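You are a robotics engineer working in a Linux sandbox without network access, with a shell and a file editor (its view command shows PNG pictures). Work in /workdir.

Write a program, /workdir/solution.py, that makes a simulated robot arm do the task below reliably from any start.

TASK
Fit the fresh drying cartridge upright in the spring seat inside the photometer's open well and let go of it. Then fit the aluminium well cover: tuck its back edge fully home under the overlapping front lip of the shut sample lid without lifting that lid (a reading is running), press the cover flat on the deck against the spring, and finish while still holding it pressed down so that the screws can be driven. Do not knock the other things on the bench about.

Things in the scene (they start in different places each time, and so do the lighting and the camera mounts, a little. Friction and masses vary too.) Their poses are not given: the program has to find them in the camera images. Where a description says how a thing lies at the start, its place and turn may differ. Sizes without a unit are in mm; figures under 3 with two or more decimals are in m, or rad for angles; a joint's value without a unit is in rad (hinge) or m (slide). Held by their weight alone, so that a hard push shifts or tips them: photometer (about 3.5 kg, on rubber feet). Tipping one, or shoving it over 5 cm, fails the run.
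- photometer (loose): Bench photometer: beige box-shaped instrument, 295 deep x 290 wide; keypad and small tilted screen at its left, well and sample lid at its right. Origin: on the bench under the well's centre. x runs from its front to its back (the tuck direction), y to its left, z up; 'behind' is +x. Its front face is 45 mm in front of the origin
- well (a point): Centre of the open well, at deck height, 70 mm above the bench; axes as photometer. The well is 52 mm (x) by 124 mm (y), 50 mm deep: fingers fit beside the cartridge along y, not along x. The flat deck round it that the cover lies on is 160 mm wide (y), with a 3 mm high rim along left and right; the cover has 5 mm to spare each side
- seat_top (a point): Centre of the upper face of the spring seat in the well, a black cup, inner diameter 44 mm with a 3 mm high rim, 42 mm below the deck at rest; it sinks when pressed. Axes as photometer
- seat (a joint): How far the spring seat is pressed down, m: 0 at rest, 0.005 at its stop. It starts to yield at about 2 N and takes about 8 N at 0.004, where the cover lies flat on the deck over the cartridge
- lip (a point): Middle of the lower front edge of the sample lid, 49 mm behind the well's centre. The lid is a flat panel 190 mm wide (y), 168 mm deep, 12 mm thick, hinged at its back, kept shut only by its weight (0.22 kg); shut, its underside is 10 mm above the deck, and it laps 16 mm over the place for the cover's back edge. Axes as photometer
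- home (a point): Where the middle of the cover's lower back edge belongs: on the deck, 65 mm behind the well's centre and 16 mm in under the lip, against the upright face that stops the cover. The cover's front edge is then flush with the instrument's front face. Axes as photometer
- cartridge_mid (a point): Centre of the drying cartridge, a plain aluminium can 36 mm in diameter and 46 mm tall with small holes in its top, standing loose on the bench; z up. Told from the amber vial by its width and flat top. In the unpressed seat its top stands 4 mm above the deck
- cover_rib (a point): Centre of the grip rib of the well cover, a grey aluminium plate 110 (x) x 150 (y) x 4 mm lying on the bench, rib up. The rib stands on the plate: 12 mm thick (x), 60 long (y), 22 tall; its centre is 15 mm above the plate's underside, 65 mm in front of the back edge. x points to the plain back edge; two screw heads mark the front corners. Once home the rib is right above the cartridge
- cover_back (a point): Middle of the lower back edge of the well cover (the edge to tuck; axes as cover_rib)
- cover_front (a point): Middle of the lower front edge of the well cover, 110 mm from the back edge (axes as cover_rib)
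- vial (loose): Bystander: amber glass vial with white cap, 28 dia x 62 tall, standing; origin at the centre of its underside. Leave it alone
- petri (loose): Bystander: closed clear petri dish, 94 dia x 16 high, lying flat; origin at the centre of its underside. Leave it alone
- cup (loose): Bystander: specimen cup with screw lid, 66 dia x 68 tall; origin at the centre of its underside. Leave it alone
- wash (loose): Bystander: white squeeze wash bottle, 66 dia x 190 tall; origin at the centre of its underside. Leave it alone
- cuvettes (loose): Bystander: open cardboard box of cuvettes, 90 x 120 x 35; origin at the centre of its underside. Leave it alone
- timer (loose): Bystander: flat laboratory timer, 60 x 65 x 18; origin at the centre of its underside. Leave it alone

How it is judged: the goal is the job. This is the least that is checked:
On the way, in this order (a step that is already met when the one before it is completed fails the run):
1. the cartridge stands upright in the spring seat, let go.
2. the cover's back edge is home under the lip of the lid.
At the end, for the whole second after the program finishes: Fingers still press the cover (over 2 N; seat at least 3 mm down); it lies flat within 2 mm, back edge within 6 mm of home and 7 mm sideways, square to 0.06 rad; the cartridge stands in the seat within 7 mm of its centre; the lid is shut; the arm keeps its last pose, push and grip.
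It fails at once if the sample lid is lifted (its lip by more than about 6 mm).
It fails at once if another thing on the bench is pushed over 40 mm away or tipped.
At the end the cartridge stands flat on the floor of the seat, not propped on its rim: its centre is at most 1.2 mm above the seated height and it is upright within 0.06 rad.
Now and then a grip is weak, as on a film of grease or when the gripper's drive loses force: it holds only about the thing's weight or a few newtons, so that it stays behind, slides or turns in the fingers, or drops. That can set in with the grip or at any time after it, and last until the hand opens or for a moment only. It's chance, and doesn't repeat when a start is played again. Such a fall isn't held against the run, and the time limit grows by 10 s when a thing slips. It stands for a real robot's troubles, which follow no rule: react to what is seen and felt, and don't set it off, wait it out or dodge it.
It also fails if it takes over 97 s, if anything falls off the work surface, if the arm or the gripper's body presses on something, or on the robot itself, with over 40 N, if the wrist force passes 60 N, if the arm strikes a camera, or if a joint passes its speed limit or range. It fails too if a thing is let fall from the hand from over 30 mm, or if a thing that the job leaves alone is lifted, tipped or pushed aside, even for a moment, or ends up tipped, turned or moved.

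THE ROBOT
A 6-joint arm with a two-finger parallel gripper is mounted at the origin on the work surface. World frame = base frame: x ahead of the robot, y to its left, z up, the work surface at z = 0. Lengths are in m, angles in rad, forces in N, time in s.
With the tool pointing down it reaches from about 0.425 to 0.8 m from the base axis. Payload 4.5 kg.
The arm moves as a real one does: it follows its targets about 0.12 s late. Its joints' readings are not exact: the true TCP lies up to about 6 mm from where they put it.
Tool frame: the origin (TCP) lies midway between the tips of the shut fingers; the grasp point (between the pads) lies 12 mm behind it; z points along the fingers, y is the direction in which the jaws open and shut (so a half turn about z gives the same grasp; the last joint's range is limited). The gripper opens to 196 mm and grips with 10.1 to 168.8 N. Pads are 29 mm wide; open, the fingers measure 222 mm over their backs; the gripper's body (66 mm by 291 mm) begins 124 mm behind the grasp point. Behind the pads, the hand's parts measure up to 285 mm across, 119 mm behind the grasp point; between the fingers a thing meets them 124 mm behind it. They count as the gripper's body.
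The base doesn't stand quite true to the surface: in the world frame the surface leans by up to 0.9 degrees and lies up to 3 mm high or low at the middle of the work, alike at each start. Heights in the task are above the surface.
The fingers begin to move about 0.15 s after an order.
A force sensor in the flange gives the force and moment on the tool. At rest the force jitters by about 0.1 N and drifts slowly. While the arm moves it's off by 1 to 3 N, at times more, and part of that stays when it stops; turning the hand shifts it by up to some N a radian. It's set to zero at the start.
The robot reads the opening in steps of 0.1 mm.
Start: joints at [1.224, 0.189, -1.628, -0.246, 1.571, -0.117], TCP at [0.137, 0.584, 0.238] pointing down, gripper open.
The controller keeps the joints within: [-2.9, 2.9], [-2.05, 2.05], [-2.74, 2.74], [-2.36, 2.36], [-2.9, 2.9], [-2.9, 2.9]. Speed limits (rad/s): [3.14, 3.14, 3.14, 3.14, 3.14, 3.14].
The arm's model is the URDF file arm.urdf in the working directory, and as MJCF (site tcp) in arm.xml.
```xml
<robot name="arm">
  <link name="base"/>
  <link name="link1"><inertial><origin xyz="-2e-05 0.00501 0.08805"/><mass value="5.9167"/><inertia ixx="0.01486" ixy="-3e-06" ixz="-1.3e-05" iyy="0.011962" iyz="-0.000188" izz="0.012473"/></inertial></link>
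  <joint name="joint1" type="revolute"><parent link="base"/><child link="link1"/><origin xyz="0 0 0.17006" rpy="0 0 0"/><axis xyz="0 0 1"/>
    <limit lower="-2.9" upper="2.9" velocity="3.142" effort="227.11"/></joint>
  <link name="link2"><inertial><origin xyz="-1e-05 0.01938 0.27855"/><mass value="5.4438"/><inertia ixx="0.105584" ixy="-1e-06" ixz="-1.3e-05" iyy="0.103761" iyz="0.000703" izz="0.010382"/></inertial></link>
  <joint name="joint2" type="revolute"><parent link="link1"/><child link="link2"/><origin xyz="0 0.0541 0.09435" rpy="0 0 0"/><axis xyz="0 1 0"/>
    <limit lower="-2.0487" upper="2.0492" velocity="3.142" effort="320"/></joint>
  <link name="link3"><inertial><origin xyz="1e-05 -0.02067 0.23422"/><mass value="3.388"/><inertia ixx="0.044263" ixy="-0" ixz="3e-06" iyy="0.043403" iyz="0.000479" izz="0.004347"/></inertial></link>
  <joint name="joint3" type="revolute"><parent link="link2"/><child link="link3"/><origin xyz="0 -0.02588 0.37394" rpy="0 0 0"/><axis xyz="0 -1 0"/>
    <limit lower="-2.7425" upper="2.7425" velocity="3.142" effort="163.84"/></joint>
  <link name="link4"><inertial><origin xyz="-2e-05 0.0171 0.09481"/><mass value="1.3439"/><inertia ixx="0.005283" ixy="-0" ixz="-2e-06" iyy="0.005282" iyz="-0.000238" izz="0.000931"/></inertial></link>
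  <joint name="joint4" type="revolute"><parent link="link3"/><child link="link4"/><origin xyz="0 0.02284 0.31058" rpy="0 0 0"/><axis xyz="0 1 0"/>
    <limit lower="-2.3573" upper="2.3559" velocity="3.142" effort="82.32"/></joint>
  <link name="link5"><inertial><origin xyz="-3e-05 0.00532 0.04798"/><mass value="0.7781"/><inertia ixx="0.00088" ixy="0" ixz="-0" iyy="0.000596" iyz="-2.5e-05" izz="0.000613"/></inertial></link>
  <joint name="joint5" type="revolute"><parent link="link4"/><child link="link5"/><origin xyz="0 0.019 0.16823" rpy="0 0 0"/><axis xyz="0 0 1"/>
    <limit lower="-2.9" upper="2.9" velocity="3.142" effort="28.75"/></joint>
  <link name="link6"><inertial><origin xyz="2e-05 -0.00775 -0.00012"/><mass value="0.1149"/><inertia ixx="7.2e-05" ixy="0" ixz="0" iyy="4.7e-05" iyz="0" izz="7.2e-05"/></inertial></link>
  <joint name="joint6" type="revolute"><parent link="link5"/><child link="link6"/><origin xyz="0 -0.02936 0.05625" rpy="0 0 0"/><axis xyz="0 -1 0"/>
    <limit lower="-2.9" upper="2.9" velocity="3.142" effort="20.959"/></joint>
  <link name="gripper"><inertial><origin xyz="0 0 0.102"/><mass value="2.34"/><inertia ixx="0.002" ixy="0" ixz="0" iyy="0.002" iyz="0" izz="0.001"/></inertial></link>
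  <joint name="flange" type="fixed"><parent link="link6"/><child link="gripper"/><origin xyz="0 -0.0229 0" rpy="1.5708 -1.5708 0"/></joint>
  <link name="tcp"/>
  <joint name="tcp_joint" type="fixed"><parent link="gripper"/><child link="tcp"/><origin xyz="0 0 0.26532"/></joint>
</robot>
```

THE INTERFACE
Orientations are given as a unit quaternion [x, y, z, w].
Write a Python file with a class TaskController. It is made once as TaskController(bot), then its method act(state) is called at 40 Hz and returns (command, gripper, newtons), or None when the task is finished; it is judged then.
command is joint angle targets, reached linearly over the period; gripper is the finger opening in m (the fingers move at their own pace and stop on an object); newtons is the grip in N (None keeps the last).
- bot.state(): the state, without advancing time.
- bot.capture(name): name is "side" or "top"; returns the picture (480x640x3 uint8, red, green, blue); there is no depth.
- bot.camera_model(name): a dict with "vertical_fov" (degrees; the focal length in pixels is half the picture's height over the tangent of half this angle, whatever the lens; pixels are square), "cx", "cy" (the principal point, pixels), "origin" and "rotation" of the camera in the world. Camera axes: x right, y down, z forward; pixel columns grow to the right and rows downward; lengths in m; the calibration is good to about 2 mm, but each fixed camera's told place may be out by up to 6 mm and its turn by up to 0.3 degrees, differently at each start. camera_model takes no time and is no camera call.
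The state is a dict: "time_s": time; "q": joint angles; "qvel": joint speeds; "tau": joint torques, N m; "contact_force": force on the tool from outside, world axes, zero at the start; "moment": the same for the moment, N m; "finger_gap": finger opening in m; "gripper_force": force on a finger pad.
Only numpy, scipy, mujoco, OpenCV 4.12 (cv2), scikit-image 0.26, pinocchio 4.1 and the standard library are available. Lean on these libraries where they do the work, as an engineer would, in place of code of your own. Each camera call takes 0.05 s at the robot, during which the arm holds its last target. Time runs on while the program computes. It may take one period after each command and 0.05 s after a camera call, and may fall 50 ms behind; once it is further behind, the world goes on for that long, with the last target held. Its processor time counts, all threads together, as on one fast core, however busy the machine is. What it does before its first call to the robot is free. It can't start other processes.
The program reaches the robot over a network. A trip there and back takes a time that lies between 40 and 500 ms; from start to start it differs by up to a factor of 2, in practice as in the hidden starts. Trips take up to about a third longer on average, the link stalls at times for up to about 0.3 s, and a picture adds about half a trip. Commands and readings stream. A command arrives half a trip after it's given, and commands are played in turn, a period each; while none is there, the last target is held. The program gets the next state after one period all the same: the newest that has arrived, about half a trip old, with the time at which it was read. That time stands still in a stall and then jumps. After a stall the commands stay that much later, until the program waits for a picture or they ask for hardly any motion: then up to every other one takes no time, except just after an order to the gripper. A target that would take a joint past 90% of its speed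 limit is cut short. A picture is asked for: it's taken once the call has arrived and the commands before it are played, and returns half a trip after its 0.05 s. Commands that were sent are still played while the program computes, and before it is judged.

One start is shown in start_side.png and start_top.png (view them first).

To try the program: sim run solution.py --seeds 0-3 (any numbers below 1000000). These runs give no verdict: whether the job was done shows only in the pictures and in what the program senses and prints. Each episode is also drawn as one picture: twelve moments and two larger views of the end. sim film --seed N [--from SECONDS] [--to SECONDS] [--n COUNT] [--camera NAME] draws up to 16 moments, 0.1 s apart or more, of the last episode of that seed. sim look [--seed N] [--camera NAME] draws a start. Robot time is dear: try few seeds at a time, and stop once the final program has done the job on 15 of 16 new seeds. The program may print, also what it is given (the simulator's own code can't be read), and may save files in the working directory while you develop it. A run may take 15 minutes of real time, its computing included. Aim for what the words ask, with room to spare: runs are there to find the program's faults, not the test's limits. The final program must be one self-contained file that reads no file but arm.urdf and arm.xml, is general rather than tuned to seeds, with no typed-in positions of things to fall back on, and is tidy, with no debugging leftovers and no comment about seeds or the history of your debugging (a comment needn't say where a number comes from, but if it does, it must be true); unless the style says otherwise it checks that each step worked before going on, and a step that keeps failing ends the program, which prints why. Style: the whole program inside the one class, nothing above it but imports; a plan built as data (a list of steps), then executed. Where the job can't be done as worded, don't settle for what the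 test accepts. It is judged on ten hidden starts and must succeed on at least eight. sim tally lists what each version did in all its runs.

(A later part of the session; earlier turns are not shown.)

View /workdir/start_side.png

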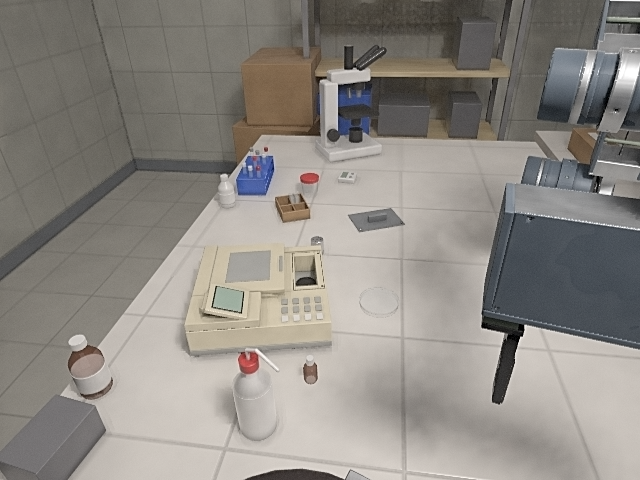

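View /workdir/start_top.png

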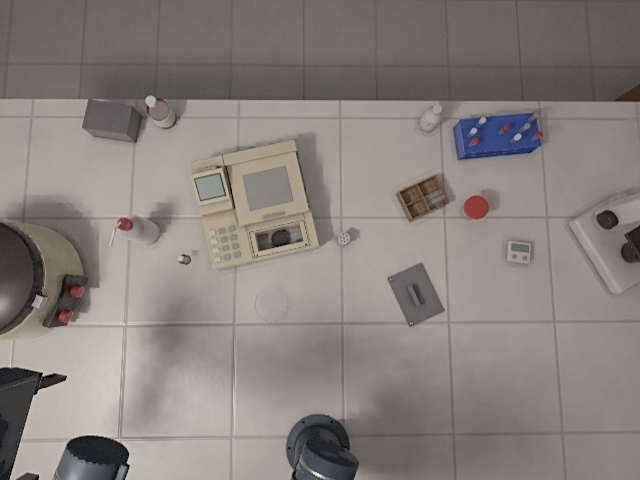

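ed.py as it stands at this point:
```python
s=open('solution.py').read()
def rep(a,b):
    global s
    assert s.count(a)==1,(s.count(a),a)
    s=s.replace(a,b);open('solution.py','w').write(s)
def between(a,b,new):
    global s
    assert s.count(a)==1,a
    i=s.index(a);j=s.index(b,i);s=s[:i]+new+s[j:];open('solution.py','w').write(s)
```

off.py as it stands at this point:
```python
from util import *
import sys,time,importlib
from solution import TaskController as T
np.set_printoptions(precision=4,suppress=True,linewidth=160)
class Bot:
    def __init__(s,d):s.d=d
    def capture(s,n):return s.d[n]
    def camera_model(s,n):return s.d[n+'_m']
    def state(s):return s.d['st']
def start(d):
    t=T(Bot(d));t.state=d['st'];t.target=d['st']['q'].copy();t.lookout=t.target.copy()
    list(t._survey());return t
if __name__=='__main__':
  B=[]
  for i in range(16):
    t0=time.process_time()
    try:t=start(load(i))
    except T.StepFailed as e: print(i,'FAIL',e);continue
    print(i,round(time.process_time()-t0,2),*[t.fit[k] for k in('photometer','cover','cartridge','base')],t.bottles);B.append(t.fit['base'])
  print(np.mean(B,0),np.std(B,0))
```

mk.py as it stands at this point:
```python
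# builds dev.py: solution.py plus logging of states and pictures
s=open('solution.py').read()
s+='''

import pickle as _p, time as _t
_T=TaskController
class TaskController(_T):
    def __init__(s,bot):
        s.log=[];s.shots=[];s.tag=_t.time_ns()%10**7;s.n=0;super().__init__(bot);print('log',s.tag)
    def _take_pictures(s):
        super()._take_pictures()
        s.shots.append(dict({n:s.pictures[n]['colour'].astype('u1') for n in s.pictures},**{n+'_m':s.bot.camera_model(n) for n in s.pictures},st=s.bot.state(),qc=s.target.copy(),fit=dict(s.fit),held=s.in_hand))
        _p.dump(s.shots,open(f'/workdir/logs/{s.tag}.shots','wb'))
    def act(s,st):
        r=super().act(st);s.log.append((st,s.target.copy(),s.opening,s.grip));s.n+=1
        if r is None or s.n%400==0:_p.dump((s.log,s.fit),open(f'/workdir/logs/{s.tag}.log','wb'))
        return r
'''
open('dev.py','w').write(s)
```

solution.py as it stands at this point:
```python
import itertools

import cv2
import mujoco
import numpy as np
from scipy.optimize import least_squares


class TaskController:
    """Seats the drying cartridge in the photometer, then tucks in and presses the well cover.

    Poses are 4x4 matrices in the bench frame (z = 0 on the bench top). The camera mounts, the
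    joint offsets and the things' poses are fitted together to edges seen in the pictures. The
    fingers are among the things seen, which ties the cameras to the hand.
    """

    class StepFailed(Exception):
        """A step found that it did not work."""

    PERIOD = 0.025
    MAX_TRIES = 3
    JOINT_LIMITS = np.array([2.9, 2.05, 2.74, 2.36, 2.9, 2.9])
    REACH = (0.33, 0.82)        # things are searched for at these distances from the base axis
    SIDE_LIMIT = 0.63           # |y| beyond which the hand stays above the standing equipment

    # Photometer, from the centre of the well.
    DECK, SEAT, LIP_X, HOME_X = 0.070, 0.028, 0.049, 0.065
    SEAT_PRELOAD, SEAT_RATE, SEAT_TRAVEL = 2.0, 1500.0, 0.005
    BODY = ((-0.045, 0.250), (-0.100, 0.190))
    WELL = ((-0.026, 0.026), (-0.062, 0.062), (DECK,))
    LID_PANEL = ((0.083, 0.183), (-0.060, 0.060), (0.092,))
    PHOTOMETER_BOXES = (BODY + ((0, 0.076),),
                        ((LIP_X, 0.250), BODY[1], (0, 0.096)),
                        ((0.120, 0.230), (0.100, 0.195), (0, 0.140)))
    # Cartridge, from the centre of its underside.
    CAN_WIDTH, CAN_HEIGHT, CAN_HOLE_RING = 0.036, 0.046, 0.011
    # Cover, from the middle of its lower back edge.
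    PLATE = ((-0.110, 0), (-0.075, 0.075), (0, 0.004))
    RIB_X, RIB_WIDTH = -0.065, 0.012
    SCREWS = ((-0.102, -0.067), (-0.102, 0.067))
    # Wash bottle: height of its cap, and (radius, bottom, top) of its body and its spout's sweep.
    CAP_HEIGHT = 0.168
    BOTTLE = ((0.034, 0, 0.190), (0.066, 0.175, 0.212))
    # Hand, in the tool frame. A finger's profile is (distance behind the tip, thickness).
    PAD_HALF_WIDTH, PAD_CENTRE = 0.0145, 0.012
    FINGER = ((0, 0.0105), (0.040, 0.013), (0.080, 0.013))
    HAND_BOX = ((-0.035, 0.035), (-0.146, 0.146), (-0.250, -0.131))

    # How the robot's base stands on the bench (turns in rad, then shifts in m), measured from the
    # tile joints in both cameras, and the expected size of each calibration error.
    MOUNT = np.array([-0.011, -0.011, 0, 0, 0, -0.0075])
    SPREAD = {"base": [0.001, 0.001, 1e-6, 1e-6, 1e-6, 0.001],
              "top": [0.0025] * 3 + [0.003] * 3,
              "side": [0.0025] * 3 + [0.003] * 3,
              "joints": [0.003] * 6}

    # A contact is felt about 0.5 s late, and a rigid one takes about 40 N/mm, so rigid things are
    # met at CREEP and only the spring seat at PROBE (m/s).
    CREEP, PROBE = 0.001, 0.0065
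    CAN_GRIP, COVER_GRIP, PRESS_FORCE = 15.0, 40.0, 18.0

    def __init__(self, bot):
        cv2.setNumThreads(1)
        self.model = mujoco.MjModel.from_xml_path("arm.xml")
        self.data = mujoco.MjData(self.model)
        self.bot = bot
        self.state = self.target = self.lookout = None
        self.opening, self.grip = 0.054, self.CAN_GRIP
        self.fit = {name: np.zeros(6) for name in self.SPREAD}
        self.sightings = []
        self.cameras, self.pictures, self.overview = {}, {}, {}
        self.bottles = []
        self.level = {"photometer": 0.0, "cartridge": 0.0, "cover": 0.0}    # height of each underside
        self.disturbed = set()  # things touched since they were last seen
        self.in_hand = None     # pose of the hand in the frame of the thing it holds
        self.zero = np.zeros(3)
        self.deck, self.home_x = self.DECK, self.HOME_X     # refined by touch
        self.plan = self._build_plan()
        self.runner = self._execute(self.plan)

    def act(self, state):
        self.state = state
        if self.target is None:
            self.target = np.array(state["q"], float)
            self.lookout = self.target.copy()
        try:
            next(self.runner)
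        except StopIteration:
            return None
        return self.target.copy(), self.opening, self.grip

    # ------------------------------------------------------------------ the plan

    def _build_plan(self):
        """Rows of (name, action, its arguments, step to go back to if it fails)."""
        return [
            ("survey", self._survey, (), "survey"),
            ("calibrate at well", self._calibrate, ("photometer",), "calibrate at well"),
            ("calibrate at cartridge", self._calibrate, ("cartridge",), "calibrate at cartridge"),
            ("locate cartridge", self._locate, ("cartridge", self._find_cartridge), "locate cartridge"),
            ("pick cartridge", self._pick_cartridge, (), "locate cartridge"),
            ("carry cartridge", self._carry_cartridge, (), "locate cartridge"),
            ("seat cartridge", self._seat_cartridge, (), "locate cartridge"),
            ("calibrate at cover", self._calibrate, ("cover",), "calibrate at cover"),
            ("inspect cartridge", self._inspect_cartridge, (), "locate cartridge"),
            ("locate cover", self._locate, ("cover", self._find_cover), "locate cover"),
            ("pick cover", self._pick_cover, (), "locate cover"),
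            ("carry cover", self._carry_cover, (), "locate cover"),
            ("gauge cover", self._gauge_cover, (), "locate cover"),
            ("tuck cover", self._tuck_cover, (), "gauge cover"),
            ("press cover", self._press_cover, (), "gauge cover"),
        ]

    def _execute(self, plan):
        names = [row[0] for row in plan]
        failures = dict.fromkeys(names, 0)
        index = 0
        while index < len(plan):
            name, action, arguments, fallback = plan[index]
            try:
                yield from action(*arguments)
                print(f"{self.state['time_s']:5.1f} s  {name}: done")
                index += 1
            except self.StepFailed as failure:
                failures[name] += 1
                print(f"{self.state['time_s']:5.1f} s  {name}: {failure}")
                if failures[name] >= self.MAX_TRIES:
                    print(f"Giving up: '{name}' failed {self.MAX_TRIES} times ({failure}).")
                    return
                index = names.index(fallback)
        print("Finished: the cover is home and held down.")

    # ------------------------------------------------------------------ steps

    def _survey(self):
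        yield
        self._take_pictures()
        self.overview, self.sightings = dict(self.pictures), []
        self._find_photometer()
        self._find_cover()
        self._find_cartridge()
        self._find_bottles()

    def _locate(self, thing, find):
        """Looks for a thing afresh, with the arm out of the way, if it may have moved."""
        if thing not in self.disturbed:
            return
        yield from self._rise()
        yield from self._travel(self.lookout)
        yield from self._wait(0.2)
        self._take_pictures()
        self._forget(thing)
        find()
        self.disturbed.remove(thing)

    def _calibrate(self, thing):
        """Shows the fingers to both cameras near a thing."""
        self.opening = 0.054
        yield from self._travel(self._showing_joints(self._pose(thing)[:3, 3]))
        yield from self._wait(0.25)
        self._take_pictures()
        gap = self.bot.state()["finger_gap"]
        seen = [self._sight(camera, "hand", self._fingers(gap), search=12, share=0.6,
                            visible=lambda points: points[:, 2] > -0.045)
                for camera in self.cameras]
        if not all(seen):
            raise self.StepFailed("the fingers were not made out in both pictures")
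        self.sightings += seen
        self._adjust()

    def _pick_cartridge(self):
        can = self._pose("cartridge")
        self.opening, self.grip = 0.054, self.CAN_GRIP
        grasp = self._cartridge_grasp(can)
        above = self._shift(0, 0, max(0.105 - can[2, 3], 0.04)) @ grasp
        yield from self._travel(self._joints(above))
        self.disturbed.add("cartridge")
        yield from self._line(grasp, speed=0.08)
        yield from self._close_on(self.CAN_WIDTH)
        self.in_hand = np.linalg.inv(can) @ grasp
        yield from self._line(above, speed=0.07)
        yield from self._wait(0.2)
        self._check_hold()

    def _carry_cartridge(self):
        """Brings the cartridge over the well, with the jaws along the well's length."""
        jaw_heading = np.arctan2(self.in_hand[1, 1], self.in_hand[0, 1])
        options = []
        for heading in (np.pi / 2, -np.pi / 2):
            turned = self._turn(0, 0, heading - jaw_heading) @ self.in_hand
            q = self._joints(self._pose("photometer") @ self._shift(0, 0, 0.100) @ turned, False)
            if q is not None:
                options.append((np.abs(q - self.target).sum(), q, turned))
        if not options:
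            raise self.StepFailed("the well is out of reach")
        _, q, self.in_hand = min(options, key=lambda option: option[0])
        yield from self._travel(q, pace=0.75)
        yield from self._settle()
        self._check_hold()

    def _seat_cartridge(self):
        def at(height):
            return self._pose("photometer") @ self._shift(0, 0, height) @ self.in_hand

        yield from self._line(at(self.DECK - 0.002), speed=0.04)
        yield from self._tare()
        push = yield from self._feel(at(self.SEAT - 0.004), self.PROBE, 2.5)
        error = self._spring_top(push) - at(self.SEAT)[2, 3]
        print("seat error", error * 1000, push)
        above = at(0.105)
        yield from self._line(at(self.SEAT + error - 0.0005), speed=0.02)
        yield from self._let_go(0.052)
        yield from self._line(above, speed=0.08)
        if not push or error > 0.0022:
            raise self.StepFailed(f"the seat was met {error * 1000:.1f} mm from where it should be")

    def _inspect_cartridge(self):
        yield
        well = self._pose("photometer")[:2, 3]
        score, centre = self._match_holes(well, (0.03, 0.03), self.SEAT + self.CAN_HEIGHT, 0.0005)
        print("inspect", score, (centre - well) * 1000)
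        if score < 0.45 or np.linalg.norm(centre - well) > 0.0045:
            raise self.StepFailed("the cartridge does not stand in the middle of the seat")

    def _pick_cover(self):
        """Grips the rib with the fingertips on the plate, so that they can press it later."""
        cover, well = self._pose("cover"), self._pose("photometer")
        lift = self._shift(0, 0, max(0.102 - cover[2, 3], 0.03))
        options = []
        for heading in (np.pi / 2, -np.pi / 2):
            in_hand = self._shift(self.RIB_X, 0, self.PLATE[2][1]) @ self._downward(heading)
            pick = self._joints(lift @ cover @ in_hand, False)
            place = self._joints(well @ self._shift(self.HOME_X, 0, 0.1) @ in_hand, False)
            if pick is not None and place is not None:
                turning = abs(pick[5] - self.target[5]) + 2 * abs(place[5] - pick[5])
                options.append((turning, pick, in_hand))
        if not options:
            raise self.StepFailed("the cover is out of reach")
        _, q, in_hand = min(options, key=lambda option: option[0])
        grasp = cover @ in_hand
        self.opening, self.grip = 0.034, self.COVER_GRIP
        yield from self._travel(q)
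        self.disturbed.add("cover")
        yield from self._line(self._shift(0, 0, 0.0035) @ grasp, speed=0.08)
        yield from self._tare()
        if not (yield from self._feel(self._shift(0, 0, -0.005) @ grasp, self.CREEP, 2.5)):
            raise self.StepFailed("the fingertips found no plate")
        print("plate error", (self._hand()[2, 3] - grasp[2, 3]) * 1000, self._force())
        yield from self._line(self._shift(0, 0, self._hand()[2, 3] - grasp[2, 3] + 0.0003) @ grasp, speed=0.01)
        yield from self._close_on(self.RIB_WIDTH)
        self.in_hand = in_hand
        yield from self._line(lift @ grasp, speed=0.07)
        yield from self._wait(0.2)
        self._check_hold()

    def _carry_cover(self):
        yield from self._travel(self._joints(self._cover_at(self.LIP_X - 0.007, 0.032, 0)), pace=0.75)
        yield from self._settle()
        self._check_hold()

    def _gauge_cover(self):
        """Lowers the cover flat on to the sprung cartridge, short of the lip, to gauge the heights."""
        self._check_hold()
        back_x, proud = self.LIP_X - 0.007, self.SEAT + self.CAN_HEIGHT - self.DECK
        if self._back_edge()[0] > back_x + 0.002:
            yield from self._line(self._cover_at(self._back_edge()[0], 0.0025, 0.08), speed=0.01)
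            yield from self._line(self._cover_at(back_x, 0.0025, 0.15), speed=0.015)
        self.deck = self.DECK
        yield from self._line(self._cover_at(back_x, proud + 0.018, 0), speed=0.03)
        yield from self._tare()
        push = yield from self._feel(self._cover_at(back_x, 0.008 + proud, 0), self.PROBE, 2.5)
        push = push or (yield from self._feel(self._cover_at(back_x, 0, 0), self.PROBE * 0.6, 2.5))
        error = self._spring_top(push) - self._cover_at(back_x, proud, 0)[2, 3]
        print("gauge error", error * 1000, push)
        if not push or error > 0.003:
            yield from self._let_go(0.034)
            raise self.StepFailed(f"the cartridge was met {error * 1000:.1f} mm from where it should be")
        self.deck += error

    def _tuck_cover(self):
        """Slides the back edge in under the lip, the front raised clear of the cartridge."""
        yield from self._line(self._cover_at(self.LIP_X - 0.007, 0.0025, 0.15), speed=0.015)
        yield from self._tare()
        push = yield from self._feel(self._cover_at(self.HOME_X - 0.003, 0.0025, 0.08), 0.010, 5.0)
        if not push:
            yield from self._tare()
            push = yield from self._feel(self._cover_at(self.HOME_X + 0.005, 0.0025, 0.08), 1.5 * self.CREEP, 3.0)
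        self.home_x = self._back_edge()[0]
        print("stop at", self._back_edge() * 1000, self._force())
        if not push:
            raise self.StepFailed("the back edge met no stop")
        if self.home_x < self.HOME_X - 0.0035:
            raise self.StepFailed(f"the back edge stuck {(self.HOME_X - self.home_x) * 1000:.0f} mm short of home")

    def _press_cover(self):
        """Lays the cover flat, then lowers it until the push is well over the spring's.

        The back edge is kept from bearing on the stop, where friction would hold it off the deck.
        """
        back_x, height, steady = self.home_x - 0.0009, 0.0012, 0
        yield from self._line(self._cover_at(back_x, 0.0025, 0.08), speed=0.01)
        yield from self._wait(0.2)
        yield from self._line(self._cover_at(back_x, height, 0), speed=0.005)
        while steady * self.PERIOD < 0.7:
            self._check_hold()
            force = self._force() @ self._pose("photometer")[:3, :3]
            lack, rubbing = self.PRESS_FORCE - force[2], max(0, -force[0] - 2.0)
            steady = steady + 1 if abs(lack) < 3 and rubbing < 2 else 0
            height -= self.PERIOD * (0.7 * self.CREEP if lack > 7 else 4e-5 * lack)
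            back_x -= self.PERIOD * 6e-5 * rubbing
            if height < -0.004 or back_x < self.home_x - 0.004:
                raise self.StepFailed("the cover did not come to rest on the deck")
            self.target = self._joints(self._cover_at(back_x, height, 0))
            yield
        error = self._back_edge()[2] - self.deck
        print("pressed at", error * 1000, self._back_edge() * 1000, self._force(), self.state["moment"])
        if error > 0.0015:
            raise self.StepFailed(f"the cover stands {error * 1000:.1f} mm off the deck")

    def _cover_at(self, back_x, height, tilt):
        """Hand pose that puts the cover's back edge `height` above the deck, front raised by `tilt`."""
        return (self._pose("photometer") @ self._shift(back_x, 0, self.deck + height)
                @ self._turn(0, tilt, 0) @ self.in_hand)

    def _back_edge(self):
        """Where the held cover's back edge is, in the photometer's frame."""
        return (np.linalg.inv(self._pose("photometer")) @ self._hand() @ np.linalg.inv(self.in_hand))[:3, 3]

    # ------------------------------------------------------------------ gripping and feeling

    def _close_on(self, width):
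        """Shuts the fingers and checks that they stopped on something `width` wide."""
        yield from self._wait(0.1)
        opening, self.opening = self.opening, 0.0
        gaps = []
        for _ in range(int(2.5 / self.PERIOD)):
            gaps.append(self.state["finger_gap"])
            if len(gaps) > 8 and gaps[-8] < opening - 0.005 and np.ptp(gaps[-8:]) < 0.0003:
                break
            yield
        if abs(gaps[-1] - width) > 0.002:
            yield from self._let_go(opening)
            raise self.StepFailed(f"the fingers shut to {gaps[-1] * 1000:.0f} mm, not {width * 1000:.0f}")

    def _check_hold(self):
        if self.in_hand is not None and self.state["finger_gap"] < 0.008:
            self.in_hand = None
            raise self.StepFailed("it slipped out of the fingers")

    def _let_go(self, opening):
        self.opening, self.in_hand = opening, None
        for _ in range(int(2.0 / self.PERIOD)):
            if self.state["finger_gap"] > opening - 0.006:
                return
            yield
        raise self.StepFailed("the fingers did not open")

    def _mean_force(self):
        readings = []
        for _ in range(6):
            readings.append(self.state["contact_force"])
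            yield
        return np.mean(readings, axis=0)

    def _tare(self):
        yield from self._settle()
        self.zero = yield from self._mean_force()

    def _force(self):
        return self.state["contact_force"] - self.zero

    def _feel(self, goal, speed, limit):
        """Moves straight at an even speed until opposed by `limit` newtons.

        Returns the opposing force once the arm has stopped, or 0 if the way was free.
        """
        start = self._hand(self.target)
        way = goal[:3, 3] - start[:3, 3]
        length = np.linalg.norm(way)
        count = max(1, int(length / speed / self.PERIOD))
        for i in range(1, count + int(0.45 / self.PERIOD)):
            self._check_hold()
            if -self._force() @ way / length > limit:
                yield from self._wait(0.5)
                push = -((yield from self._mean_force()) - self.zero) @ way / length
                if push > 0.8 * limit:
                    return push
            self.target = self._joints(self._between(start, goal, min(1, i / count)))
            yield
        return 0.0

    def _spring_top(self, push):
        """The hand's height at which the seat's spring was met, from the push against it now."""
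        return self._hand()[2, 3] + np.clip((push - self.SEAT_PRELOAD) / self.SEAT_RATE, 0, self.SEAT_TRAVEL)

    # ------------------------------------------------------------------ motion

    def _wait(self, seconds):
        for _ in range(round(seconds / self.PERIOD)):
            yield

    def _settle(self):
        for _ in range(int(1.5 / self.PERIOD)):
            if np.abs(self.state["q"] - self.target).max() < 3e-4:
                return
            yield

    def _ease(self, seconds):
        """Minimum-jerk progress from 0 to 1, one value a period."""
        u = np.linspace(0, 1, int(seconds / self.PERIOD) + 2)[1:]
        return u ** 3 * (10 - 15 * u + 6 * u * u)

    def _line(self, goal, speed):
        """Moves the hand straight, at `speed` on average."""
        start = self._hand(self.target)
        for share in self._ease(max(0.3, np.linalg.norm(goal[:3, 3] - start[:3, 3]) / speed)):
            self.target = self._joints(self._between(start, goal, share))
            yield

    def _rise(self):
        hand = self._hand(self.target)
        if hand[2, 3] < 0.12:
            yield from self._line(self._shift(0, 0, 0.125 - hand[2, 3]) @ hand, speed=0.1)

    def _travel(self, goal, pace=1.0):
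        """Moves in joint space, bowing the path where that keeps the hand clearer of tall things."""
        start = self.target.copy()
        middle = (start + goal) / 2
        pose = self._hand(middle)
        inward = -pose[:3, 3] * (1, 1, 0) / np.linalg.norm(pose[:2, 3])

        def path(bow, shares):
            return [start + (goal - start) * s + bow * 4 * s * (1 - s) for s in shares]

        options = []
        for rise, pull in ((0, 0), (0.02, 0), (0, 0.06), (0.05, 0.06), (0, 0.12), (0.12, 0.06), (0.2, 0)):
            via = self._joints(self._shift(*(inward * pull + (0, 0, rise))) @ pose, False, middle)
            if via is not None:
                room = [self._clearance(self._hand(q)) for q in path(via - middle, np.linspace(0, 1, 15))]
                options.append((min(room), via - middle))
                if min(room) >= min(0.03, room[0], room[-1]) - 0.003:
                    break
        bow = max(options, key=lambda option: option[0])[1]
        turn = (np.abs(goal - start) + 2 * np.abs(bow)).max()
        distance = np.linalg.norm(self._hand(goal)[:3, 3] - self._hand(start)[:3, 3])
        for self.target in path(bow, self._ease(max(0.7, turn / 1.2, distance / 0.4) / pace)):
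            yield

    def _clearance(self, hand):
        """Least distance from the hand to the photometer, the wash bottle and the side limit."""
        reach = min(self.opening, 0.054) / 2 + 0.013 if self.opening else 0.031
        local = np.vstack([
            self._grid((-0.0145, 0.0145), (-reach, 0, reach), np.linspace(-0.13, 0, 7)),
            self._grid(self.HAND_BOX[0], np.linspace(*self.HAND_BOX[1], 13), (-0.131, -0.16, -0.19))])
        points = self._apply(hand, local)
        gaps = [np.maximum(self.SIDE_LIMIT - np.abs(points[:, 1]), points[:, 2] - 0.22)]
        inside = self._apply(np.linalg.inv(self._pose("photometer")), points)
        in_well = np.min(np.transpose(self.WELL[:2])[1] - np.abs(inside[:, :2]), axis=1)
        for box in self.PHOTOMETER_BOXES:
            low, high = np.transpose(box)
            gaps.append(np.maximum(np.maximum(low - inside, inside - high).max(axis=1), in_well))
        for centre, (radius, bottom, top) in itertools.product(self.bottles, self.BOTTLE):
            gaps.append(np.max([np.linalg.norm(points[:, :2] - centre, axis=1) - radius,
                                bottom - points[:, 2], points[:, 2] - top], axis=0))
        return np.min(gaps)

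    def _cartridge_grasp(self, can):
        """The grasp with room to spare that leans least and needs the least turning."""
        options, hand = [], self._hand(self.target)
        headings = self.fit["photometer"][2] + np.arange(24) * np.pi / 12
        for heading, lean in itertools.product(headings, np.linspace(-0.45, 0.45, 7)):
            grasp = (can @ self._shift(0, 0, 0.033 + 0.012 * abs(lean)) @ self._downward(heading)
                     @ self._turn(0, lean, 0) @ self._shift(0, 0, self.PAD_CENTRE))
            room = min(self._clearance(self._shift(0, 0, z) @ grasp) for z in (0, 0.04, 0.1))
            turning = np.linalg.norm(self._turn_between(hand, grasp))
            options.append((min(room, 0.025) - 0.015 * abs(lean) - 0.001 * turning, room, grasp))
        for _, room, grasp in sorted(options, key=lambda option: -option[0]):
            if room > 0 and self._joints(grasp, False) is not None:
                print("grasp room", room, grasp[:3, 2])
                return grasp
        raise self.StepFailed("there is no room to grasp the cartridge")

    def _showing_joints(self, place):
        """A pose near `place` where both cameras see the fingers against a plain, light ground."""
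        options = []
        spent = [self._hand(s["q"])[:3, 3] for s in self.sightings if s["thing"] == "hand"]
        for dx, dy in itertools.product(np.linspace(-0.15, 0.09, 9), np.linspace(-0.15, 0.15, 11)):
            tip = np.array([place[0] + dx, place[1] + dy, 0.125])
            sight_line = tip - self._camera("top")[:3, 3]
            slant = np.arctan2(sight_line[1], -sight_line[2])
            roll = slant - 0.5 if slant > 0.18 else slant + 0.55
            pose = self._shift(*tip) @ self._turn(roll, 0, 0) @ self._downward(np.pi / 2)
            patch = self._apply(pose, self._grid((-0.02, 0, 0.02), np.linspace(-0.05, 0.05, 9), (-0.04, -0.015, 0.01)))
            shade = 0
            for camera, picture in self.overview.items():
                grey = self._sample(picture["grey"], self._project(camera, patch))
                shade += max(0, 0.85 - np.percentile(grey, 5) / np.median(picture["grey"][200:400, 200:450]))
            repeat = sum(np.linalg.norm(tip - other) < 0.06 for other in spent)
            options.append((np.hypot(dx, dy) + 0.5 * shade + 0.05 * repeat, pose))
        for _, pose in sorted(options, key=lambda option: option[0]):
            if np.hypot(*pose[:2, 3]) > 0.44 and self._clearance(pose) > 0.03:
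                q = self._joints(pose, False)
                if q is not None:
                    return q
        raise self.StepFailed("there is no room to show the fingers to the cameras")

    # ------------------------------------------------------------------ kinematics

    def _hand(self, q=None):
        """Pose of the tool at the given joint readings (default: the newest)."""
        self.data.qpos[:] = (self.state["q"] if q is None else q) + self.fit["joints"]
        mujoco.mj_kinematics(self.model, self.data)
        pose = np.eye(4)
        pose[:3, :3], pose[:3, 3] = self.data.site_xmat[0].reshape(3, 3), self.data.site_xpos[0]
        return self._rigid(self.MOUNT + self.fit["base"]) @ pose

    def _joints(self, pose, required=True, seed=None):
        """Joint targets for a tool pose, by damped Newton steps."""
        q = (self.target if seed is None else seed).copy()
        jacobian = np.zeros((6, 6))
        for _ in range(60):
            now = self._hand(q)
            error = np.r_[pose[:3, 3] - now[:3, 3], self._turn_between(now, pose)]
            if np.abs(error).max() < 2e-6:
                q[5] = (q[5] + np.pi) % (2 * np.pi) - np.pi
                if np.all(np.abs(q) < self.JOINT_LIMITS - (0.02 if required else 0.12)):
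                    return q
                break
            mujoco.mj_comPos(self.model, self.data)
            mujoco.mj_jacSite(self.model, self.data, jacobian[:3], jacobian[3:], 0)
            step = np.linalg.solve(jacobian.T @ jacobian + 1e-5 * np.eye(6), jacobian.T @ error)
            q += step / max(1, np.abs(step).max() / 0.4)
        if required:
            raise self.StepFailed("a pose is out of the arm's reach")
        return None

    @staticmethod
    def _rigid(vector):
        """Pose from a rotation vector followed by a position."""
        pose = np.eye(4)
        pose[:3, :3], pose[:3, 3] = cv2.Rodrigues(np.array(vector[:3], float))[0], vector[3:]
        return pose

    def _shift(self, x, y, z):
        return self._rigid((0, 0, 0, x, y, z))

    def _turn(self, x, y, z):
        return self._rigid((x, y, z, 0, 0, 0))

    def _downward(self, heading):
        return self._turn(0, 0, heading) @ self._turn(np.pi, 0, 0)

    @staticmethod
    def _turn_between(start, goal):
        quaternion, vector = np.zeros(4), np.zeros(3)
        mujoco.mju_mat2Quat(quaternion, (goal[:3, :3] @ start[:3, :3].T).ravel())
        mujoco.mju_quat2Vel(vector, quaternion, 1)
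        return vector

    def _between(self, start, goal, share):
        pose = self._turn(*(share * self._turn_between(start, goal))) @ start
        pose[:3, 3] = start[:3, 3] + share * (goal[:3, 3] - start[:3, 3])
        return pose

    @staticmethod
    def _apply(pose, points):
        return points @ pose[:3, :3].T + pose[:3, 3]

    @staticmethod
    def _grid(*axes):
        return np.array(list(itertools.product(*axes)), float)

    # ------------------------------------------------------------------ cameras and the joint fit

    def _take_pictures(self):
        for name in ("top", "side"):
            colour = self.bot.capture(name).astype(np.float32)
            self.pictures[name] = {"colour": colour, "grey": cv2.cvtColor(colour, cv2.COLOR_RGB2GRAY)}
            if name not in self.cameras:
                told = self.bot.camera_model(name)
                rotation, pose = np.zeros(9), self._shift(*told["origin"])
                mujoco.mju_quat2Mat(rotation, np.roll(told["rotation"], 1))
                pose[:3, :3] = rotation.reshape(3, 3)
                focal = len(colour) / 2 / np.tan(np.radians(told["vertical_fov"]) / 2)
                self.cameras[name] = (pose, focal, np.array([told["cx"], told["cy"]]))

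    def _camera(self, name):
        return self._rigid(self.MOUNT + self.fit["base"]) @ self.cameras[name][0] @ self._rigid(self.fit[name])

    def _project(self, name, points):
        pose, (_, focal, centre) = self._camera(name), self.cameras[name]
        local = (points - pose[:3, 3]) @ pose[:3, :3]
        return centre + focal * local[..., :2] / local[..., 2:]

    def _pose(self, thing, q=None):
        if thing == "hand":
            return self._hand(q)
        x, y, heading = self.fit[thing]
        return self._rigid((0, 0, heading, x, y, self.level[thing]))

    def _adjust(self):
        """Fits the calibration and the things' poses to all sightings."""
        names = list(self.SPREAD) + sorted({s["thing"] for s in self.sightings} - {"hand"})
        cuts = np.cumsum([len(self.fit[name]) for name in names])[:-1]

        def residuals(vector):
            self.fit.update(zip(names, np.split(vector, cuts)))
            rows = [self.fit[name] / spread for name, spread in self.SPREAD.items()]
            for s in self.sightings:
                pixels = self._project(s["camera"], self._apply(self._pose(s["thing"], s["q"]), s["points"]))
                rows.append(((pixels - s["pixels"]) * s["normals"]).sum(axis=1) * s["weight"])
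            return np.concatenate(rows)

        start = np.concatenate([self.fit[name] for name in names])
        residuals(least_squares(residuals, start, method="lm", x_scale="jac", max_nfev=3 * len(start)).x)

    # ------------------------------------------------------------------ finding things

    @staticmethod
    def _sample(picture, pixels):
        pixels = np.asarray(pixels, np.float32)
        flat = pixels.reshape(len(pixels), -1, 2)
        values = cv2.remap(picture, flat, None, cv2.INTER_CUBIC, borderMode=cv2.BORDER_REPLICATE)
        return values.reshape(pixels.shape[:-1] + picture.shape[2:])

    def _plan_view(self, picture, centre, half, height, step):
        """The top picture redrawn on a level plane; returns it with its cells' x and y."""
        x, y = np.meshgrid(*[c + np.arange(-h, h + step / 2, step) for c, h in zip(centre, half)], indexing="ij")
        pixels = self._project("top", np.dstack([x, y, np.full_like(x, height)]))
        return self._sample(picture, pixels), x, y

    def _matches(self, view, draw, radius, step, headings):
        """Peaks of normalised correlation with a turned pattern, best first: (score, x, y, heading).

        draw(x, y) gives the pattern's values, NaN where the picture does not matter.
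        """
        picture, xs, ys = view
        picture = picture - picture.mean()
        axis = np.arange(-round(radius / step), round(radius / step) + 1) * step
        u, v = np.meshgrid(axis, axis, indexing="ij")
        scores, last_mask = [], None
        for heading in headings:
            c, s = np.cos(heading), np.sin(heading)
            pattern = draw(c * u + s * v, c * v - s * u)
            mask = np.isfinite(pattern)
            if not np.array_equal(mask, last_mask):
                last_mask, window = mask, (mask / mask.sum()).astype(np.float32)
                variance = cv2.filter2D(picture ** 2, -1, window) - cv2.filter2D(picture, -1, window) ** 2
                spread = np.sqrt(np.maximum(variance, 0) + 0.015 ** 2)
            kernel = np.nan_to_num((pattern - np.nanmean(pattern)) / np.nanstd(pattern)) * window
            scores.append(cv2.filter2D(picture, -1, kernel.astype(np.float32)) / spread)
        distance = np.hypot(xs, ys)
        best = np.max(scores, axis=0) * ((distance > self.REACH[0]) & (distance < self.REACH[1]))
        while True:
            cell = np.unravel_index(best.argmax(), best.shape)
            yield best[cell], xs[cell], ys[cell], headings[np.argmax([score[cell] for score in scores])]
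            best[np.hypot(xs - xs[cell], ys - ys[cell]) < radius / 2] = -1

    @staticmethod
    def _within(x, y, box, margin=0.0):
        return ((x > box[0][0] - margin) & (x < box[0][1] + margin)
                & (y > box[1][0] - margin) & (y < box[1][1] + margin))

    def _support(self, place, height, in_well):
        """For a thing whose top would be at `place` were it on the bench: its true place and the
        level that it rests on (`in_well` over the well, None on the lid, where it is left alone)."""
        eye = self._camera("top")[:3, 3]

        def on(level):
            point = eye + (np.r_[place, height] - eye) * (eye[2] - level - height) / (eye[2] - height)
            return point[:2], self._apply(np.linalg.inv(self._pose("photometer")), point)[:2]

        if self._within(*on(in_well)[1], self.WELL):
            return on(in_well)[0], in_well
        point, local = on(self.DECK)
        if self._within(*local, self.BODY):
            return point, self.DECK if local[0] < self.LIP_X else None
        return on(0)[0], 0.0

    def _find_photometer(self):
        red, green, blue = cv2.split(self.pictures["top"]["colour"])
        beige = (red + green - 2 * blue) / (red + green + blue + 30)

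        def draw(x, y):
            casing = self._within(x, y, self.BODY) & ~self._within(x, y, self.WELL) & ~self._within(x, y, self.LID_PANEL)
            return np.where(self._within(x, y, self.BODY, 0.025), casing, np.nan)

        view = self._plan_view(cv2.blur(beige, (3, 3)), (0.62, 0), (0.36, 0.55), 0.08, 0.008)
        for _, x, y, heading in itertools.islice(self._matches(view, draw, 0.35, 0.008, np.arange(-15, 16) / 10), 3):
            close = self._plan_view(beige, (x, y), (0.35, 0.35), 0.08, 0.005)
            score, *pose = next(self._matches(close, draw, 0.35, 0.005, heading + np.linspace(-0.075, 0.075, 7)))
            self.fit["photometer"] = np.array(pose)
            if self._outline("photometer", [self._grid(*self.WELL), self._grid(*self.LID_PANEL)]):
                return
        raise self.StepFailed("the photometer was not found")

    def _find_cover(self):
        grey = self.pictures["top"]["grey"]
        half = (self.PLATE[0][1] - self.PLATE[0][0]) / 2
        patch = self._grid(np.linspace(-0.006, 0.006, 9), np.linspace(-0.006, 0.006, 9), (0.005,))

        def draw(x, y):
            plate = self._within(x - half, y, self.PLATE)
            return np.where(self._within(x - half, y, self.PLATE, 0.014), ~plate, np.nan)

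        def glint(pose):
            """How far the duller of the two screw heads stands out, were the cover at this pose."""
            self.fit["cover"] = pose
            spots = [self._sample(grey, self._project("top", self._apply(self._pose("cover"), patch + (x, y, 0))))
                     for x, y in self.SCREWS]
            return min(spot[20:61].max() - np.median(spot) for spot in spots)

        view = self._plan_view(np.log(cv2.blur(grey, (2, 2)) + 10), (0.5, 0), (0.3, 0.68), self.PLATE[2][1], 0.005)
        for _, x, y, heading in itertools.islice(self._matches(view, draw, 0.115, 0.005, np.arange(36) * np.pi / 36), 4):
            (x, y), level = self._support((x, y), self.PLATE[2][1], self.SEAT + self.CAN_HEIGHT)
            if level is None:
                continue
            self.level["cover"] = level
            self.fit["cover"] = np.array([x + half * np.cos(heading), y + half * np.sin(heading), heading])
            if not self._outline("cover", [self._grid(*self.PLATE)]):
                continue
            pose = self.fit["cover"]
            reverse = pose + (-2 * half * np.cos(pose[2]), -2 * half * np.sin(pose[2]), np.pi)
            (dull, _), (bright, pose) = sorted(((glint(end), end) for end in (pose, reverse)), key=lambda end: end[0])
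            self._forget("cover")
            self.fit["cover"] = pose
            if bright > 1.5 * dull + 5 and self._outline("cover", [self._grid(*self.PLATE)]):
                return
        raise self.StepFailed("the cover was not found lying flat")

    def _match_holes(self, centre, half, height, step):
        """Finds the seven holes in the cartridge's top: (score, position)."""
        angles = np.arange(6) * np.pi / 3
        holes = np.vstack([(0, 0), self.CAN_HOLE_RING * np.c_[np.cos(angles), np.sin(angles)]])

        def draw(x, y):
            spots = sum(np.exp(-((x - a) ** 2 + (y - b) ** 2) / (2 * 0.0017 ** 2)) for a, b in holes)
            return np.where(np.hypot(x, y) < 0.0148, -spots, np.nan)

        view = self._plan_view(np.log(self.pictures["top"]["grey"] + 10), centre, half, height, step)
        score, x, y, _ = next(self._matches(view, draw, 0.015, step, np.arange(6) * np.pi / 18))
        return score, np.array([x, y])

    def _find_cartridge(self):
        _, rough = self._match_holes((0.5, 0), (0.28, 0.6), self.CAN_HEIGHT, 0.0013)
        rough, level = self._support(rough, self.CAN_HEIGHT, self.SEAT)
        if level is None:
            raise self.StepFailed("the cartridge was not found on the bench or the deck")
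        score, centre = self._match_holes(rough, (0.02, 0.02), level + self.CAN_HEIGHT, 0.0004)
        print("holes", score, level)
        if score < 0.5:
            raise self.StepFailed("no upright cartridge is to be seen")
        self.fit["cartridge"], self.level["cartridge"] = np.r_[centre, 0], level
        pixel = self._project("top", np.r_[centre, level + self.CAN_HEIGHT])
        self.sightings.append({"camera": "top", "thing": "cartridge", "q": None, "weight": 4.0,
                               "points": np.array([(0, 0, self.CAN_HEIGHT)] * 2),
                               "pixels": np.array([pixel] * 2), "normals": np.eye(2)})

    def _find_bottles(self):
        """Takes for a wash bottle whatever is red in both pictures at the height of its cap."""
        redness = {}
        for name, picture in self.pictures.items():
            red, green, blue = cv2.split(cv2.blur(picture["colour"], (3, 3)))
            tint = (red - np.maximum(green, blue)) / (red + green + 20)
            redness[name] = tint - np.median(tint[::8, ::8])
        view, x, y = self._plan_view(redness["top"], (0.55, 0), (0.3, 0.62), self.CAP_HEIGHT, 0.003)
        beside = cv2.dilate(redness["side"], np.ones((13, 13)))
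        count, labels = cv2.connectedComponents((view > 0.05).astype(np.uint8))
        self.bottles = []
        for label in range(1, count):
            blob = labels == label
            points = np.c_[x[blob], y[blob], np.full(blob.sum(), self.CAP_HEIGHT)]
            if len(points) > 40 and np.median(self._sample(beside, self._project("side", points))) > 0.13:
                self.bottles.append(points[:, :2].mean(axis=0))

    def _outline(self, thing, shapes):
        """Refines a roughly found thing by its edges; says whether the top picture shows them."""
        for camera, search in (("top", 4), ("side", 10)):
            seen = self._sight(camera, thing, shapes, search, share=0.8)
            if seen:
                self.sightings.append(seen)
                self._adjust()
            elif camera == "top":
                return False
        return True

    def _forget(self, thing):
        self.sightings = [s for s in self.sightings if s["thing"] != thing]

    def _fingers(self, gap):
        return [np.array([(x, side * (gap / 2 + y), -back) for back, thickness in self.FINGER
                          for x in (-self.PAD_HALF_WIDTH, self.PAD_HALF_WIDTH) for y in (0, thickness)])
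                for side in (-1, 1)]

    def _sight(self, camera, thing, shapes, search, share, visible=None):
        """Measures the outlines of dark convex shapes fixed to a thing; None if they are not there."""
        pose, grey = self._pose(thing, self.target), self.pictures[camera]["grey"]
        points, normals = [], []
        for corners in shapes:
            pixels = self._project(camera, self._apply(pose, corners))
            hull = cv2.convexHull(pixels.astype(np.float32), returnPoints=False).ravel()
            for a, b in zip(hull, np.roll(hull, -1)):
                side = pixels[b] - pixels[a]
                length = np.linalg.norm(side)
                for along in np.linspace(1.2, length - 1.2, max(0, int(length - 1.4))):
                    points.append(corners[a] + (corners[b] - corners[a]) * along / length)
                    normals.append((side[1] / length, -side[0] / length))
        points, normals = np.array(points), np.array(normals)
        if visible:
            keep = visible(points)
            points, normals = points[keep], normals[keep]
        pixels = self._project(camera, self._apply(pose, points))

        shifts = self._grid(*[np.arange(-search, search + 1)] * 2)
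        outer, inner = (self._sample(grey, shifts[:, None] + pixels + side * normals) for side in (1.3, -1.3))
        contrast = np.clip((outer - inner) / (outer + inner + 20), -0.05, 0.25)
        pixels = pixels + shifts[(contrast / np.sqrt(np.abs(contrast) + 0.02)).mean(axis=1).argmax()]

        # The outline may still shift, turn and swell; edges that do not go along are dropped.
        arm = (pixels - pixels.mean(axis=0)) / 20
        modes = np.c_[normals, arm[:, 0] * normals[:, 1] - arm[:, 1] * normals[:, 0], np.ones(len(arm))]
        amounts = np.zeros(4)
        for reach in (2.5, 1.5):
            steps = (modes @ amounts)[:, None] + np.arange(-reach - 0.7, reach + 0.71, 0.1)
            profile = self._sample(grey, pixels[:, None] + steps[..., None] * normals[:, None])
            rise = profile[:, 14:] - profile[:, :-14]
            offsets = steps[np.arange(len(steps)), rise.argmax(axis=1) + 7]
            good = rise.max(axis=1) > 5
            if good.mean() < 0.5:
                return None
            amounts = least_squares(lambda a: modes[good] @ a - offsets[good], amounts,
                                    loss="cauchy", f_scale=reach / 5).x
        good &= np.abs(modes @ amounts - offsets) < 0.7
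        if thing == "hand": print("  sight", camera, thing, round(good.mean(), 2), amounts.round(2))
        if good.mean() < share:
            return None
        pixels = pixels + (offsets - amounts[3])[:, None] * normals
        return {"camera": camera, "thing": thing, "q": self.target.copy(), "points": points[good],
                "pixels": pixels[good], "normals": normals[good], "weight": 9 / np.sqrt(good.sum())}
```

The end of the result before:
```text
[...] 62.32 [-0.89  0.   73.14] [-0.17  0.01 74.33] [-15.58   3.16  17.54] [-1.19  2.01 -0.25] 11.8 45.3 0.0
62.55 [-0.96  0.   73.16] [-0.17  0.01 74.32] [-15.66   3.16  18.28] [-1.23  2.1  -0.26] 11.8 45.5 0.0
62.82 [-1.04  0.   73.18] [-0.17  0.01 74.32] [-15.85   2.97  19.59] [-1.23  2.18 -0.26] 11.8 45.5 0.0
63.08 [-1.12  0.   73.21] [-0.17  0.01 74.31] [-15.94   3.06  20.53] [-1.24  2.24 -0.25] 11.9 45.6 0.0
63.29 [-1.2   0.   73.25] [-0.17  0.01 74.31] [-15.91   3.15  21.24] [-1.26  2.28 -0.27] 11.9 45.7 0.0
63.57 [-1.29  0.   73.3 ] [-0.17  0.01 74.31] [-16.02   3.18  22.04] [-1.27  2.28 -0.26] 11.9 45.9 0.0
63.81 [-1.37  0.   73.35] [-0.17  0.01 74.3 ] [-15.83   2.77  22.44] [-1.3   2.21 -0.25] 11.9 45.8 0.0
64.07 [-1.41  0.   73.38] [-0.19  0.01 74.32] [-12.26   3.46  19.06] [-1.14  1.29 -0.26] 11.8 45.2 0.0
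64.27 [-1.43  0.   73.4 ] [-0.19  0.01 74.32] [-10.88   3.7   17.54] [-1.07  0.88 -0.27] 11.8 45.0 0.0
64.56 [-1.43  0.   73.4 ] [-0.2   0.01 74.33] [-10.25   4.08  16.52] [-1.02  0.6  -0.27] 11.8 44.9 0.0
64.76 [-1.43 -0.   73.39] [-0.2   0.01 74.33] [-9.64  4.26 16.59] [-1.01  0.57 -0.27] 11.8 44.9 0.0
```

```bash
cd /workdir; python - <<'E'
from ed import *
rep("((0, 0.0105), (0.040, 0.013), (0.080, 0.013))","((0.001, 0.0105), (0.040, 0.013), (0.080, 0.013))")
rep("A finger's profile is (distance behind the tip, thickness).","A finger's visible profile is (distance behind the TCP, thickness).")
rep("    SEAT_PRELOAD, SEAT_RATE, SEAT_TRAVEL = 2.0, 1500.0, 0.005\n","    SEAT_PRELOAD, SEAT_RATE, SEAT_TRAVEL = 1.4, 1500.0, 0.005    # preload left under the cartridge\n")
rep('''    # A contact is felt about 0.5 s late, and a rigid one takes about 40 N/mm, so rigid things are
    # met at CREEP and only the spring seat at PROBE (m/s).
    CREEP, PROBE = 0.001, 0.0065
''','''    # Speeds in m/s. A contact is felt about 0.5 s late and a rigid one takes about 40 N/mm, so
    # rigid things are met at CREEP; only the spring seat may be met faster.
    CREEP, PROBE, LOWER = 0.001, 0.004, 0.007
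''')
between('''        push = yield from self._feel(at(self.SEAT - 0.004)''','''    def _inspect_cartridge''','''        push = yield from self._feel(at(self.SEAT - 0.004), self.LOWER, 2.5)
        error = self._spring_top(push) - at(self.SEAT)[2, 3]
        print("seat error", error * 1000, push)
        clear = at(self.SEAT + 0.036)
        yield from self._line(at(self.SEAT + error - 0.001), speed=0.02)
        yield from self._let_go(0.052)
        yield from self._line(clear, speed=0.07)
        if abs(error) > 0.002:
            yield from self._gauge_cartridge()
        yield from self._rise()

    def _gauge_cartridge(self):
        """Feels with shut fingers whether the cartridge's top is as low as a seated one's."""
        top = self.SEAT + self.CAN_HEIGHT
        hand = np.linalg.inv(self._pose("photometer")) @ self._hand(self.target)
        upright = self._downward(np.arctan2(-hand[0, 1], hand[1, 1]) + np.pi)

        def at(height):
            return self._pose("photometer") @ self._shift(0, 0, height) @ upright

        yield from self._line(at(top + 0.012), speed=0.03)
        self.opening = 0.0
        yield from self._wait(0.5)
        yield from self._tare()
        push = yield from self._feel(at(top - 0.003), self.PROBE, 2.5)
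        error = self._spring_top(push) - top
        print("top error", error * 1000, push)
        if not push or error > 0.0018:
            raise self.StepFailed("the cartridge does not stand flat in the seat")

''')
between('''        push = yield from self._feel(self._cover_at(back_x, 0.008''','''    def _tuck_cover''','''        push = yield from self._feel(self._cover_at(back_x, proud + 0.005, 0), self.LOWER, 2.5)
        push = push or (yield from self._feel(self._cover_at(back_x, 0, 0), self.PROBE, 2.5))
        error = self._spring_top(push) - self._cover_at(back_x, proud, 0)[2, 3]
        print("gauge error", error * 1000, push)
        if not push or error > 0.0025:
            yield from self._let_go(0.034)
            raise self.StepFailed(f"the cartridge was met {error * 1000:.1f} mm from where it should be")
        self.deck += max(error, -0.001)

''')
rep("self._shift(0, 0, 0.0035) @ grasp","self._shift(0, 0, 0.003) @ grasp")
between('''        """Shuts the fingers and checks''','''    def _check_hold''','''        """Shuts the fingers on something `width` wide; grips anew if the pads read too little force."""
        opening = self.opening
        for _ in range(self.MAX_TRIES):
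            yield from self._wait(0.1)
            self.opening, gaps = 0.0, []
            for _ in range(int(2.5 / self.PERIOD)):
                gaps.append(self.state["finger_gap"])
                if len(gaps) > 8 and gaps[-8] < opening - 0.008 and np.ptp(gaps[-8:]) < 0.0003:
                    break
                yield
            if abs(gaps[-1] - width) < 0.002 and self.state["gripper_force"] > 0.6 * self.grip:
                return
            print("regrip", gaps[-1], self.state["gripper_force"])
            yield from self._let_go(opening)
            if abs(gaps[-1] - width) >= 0.002:
                raise self.StepFailed(f"the fingers shut to {gaps[-1] * 1000:.0f} mm, not {width * 1000:.0f}")
        raise self.StepFailed("the grip stays weak")

''')
rep('''        spent = [self._hand(s["q"])[:3, 3] for s in self.sightings if s["thing"] == "hand"]\n''','')
rep("< 0.06 for other in spent)","< 0.06 for other in self.shown)")
rep("0.5 * shade + 0.05 * repeat","0.5 * shade + 0.1 * repeat")
rep('''                if q is not None:
                    return q
        raise self.StepFailed("there is no room to show''','''                if q is not None:
                    self.shown.append(pose[:3, 3])
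                    return q
        raise self.StepFailed("there is no room to show''')
rep("        self.bottles = []\n        self.level","        self.bottles = []\n        self.shown = []         # where the fingers have been shown to the cameras\n        self.level")
E
cat > sc.py <<'E'
from off import *
import io,contextlib,itertools
for i in range(16):
    with contextlib.redirect_stdout(io.StringIO()): t=start(load(i))
    o=[];m=t._matches;pv=t._project
    def mm(*a):
        L=list(itertools.islice(m(*a),40));d=[l for l in L if np.hypot(*(np.array(l[1:3])-t.fit['cartridge'][:2]))>.025];o.extend([L[0][0],np.hypot(*(np.array(L[0][1:3])-t.fit['cartridge'][:2])),d[0][0]]);return iter(L)
    t._matches=mm
    t._match_holes((.5,0),(.28,.6),.046,.0013)
    t.pictures['top']=t.pictures['side'];t._project=lambda n,p:pv('side',p)
    t._match_holes((.5,0),(.28,.6),.046,.0013)
    print(i,np.array(o))
E
OMP_NUM_THREADS=1 python sc.py
```

```text
0 [0.6943 0.0006 0.4766 0.423  0.3847 0.423 ]
1 [0.6873 0.0006 0.4454 0.6726 0.001  0.4031]
2 [0.6866 0.0004 0.4048 0.372  0.5084 0.372 ]
3 [0.7619 0.0004 0.5237 0.7948 0.0035 0.4267]
4 [0.7599 0.0004 0.4025 0.3863 0.2173 0.3863]
5 [0.7236 0.0006 0.4327 0.4494 0.2523 0.4494]
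6 [0.7148 0.0009 0.3497 0.7243 0.0047 0.4353]
7 [0.7181 0.0006 0.4208 0.6406 0.0006 0.4262]
8 [0.7766 0.0006 0.3567 0.6861 0.001  0.3891]
9 [0.6409 0.0004 0.384  0.6773 0.0014 0.4465]
10 [0.8162 0.0004 0.456  0.6794 0.0014 0.4478]
11 [0.7826 0.0009 0.4035 0.7393 0.0018 0.4321]
12 [0.6818 0.0009 0.3857 0.7115 0.0018 0.4204]
13 [0.7703 0.0004 0.3829 0.5144 0.0014 0.4691]
14 [0.6792 0.0004 0.3858 0.7368 0.0014 0.4112]
15 [0.7046 0.0006 0.4046 0.6599 0.001  0.3945]
```

```bash
cd /workdir; python - <<'E'
from ed import *
rep('''    def _plan_view(self, picture, centre, half, height, step):
        """The top picture redrawn''','''    def _plan_view(self, picture, centre, half, height, step, camera="top"):
        """A camera's picture redrawn''')
rep('''pixels = self._project("top", np.dstack''','''pixels = self._project(camera, np.dstack''')
rep("def _match_holes(self, centre, half, height, step):",'def _match_holes(self, centre, half, height, step, camera="top"):')
rep('''np.log(self.pictures["top"]["grey"] + 10), centre, half, height, step)''','''np.log(self.pictures[camera]["grey"] + 10), centre, half, height, step, camera)''')
between("    def _find_cartridge","    def _find_bottles",'''    def _find_cartridge(self):
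        """Finds the cartridge by its holes; the side camera stands in when it is hidden from above."""
        for camera in ("top", "side"):
            _, rough = self._match_holes((0.5, 0), (0.28, 0.6), self.CAN_HEIGHT, 0.0013, camera)
            rough, level = self._support(camera, rough, self.CAN_HEIGHT, self.SEAT)
            if level is None:
                continue
            score, centre = self._match_holes(rough, (0.02, 0.02), level + self.CAN_HEIGHT, 0.0004, camera)
            print("holes", camera, score, level)
            if score > 0.56:
                break
        else:
            raise self.StepFailed("no upright cartridge is to be seen")
        self.fit["cartridge"], self.level["cartridge"] = np.r_[centre, 0], level
        pixel = self._project(camera, np.r_[centre, level + self.CAN_HEIGHT])
        self.sightings.append({"camera": camera, "thing": "cartridge", "q": None, "weight": 4.0,
                               "points": np.array([(0, 0, self.CAN_HEIGHT)] * 2),
                               "pixels": np.array([pixel] * 2), "normals": np.eye(2)})

''')
rep("def _support(self, place,","def _support(self, camera, place,")
rep('''eye = self._camera("top")[:3, 3]''','''eye = self._camera(camera)[:3, 3]''')
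rep("self._support((x, y), self","self._support(\"top\", (x, y), self")
E
python mk.py
cat dev.py > inj.py; cat >> inj.py <<'E'

_D=TaskController
class TaskController(_D):
    """Test harness: the first grip on each thing is taken too high, as if it had slid down."""
    done=()
    def _close_on(s,w):
        if w not in s.done:
            s.done+=(w,)
            yield from s._line(s._shift(0,0,.008)@s._hand(s.target),.03)
            yield from super()._close_on(w)
            s.lift=True
        else: yield from super()._close_on(w)
E
sim run inj.py --seeds 112 | grep -v -e sight -e printed
```

```text
seed 112: ran (54.48 s, 2.09 s of it while the program computed)
  peaks (forces smoothed over 0.04 s; joint_speed as a share of its limit): {'wrist_N': 7.38, 'joint_speed': 0.71}
    log 403332
    holes top 0.68808746 0.0
      0.0 s  survey: done
      3.9 s  calibrate at well: done
      5.8 s  calibrate at cartridge: done
      5.8 s  locate cartridge: done
    grasp room 0.031997394955386935 [-2.96835763e-17 -1.18812807e-16 -1.00000000e+00]
     12.8 s  pick cartridge: done
     14.5 s  carry cartridge: done
    seat error 0.6492429019972212 7.426822965091505
     24.9 s  seat cartridge: done
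     27.3 s  calibrate at cover: done
    inspect 0.7307235 [0.00000000e+00 2.77555756e-14]
     28.2 s  inspect cartridge: done
     28.2 s  locate cover: done
    plate error -0.12186601210992937 [-1.12388601  0.81949302  6.84019148]
     38.7 s  pick cover: done
     40.7 s  carry cover: done
    gauge error 8.14204545253043 5.721720112850177
     45.0 s  gauge cover: the cartridge was met 8.1 mm from where it should be
     47.5 s  locate cover: the cover was not found lying flat
     49.7 s  locate cover: the cover was not found lying flat
     51.8 s  locate cover: the cover was not found lying flat
    Giving up: 'locate cover' failed 3 times (the cover was not found lying flat).
seed 112 drawn, picture: /workdir/pics/film_33_112.png
1 run
```

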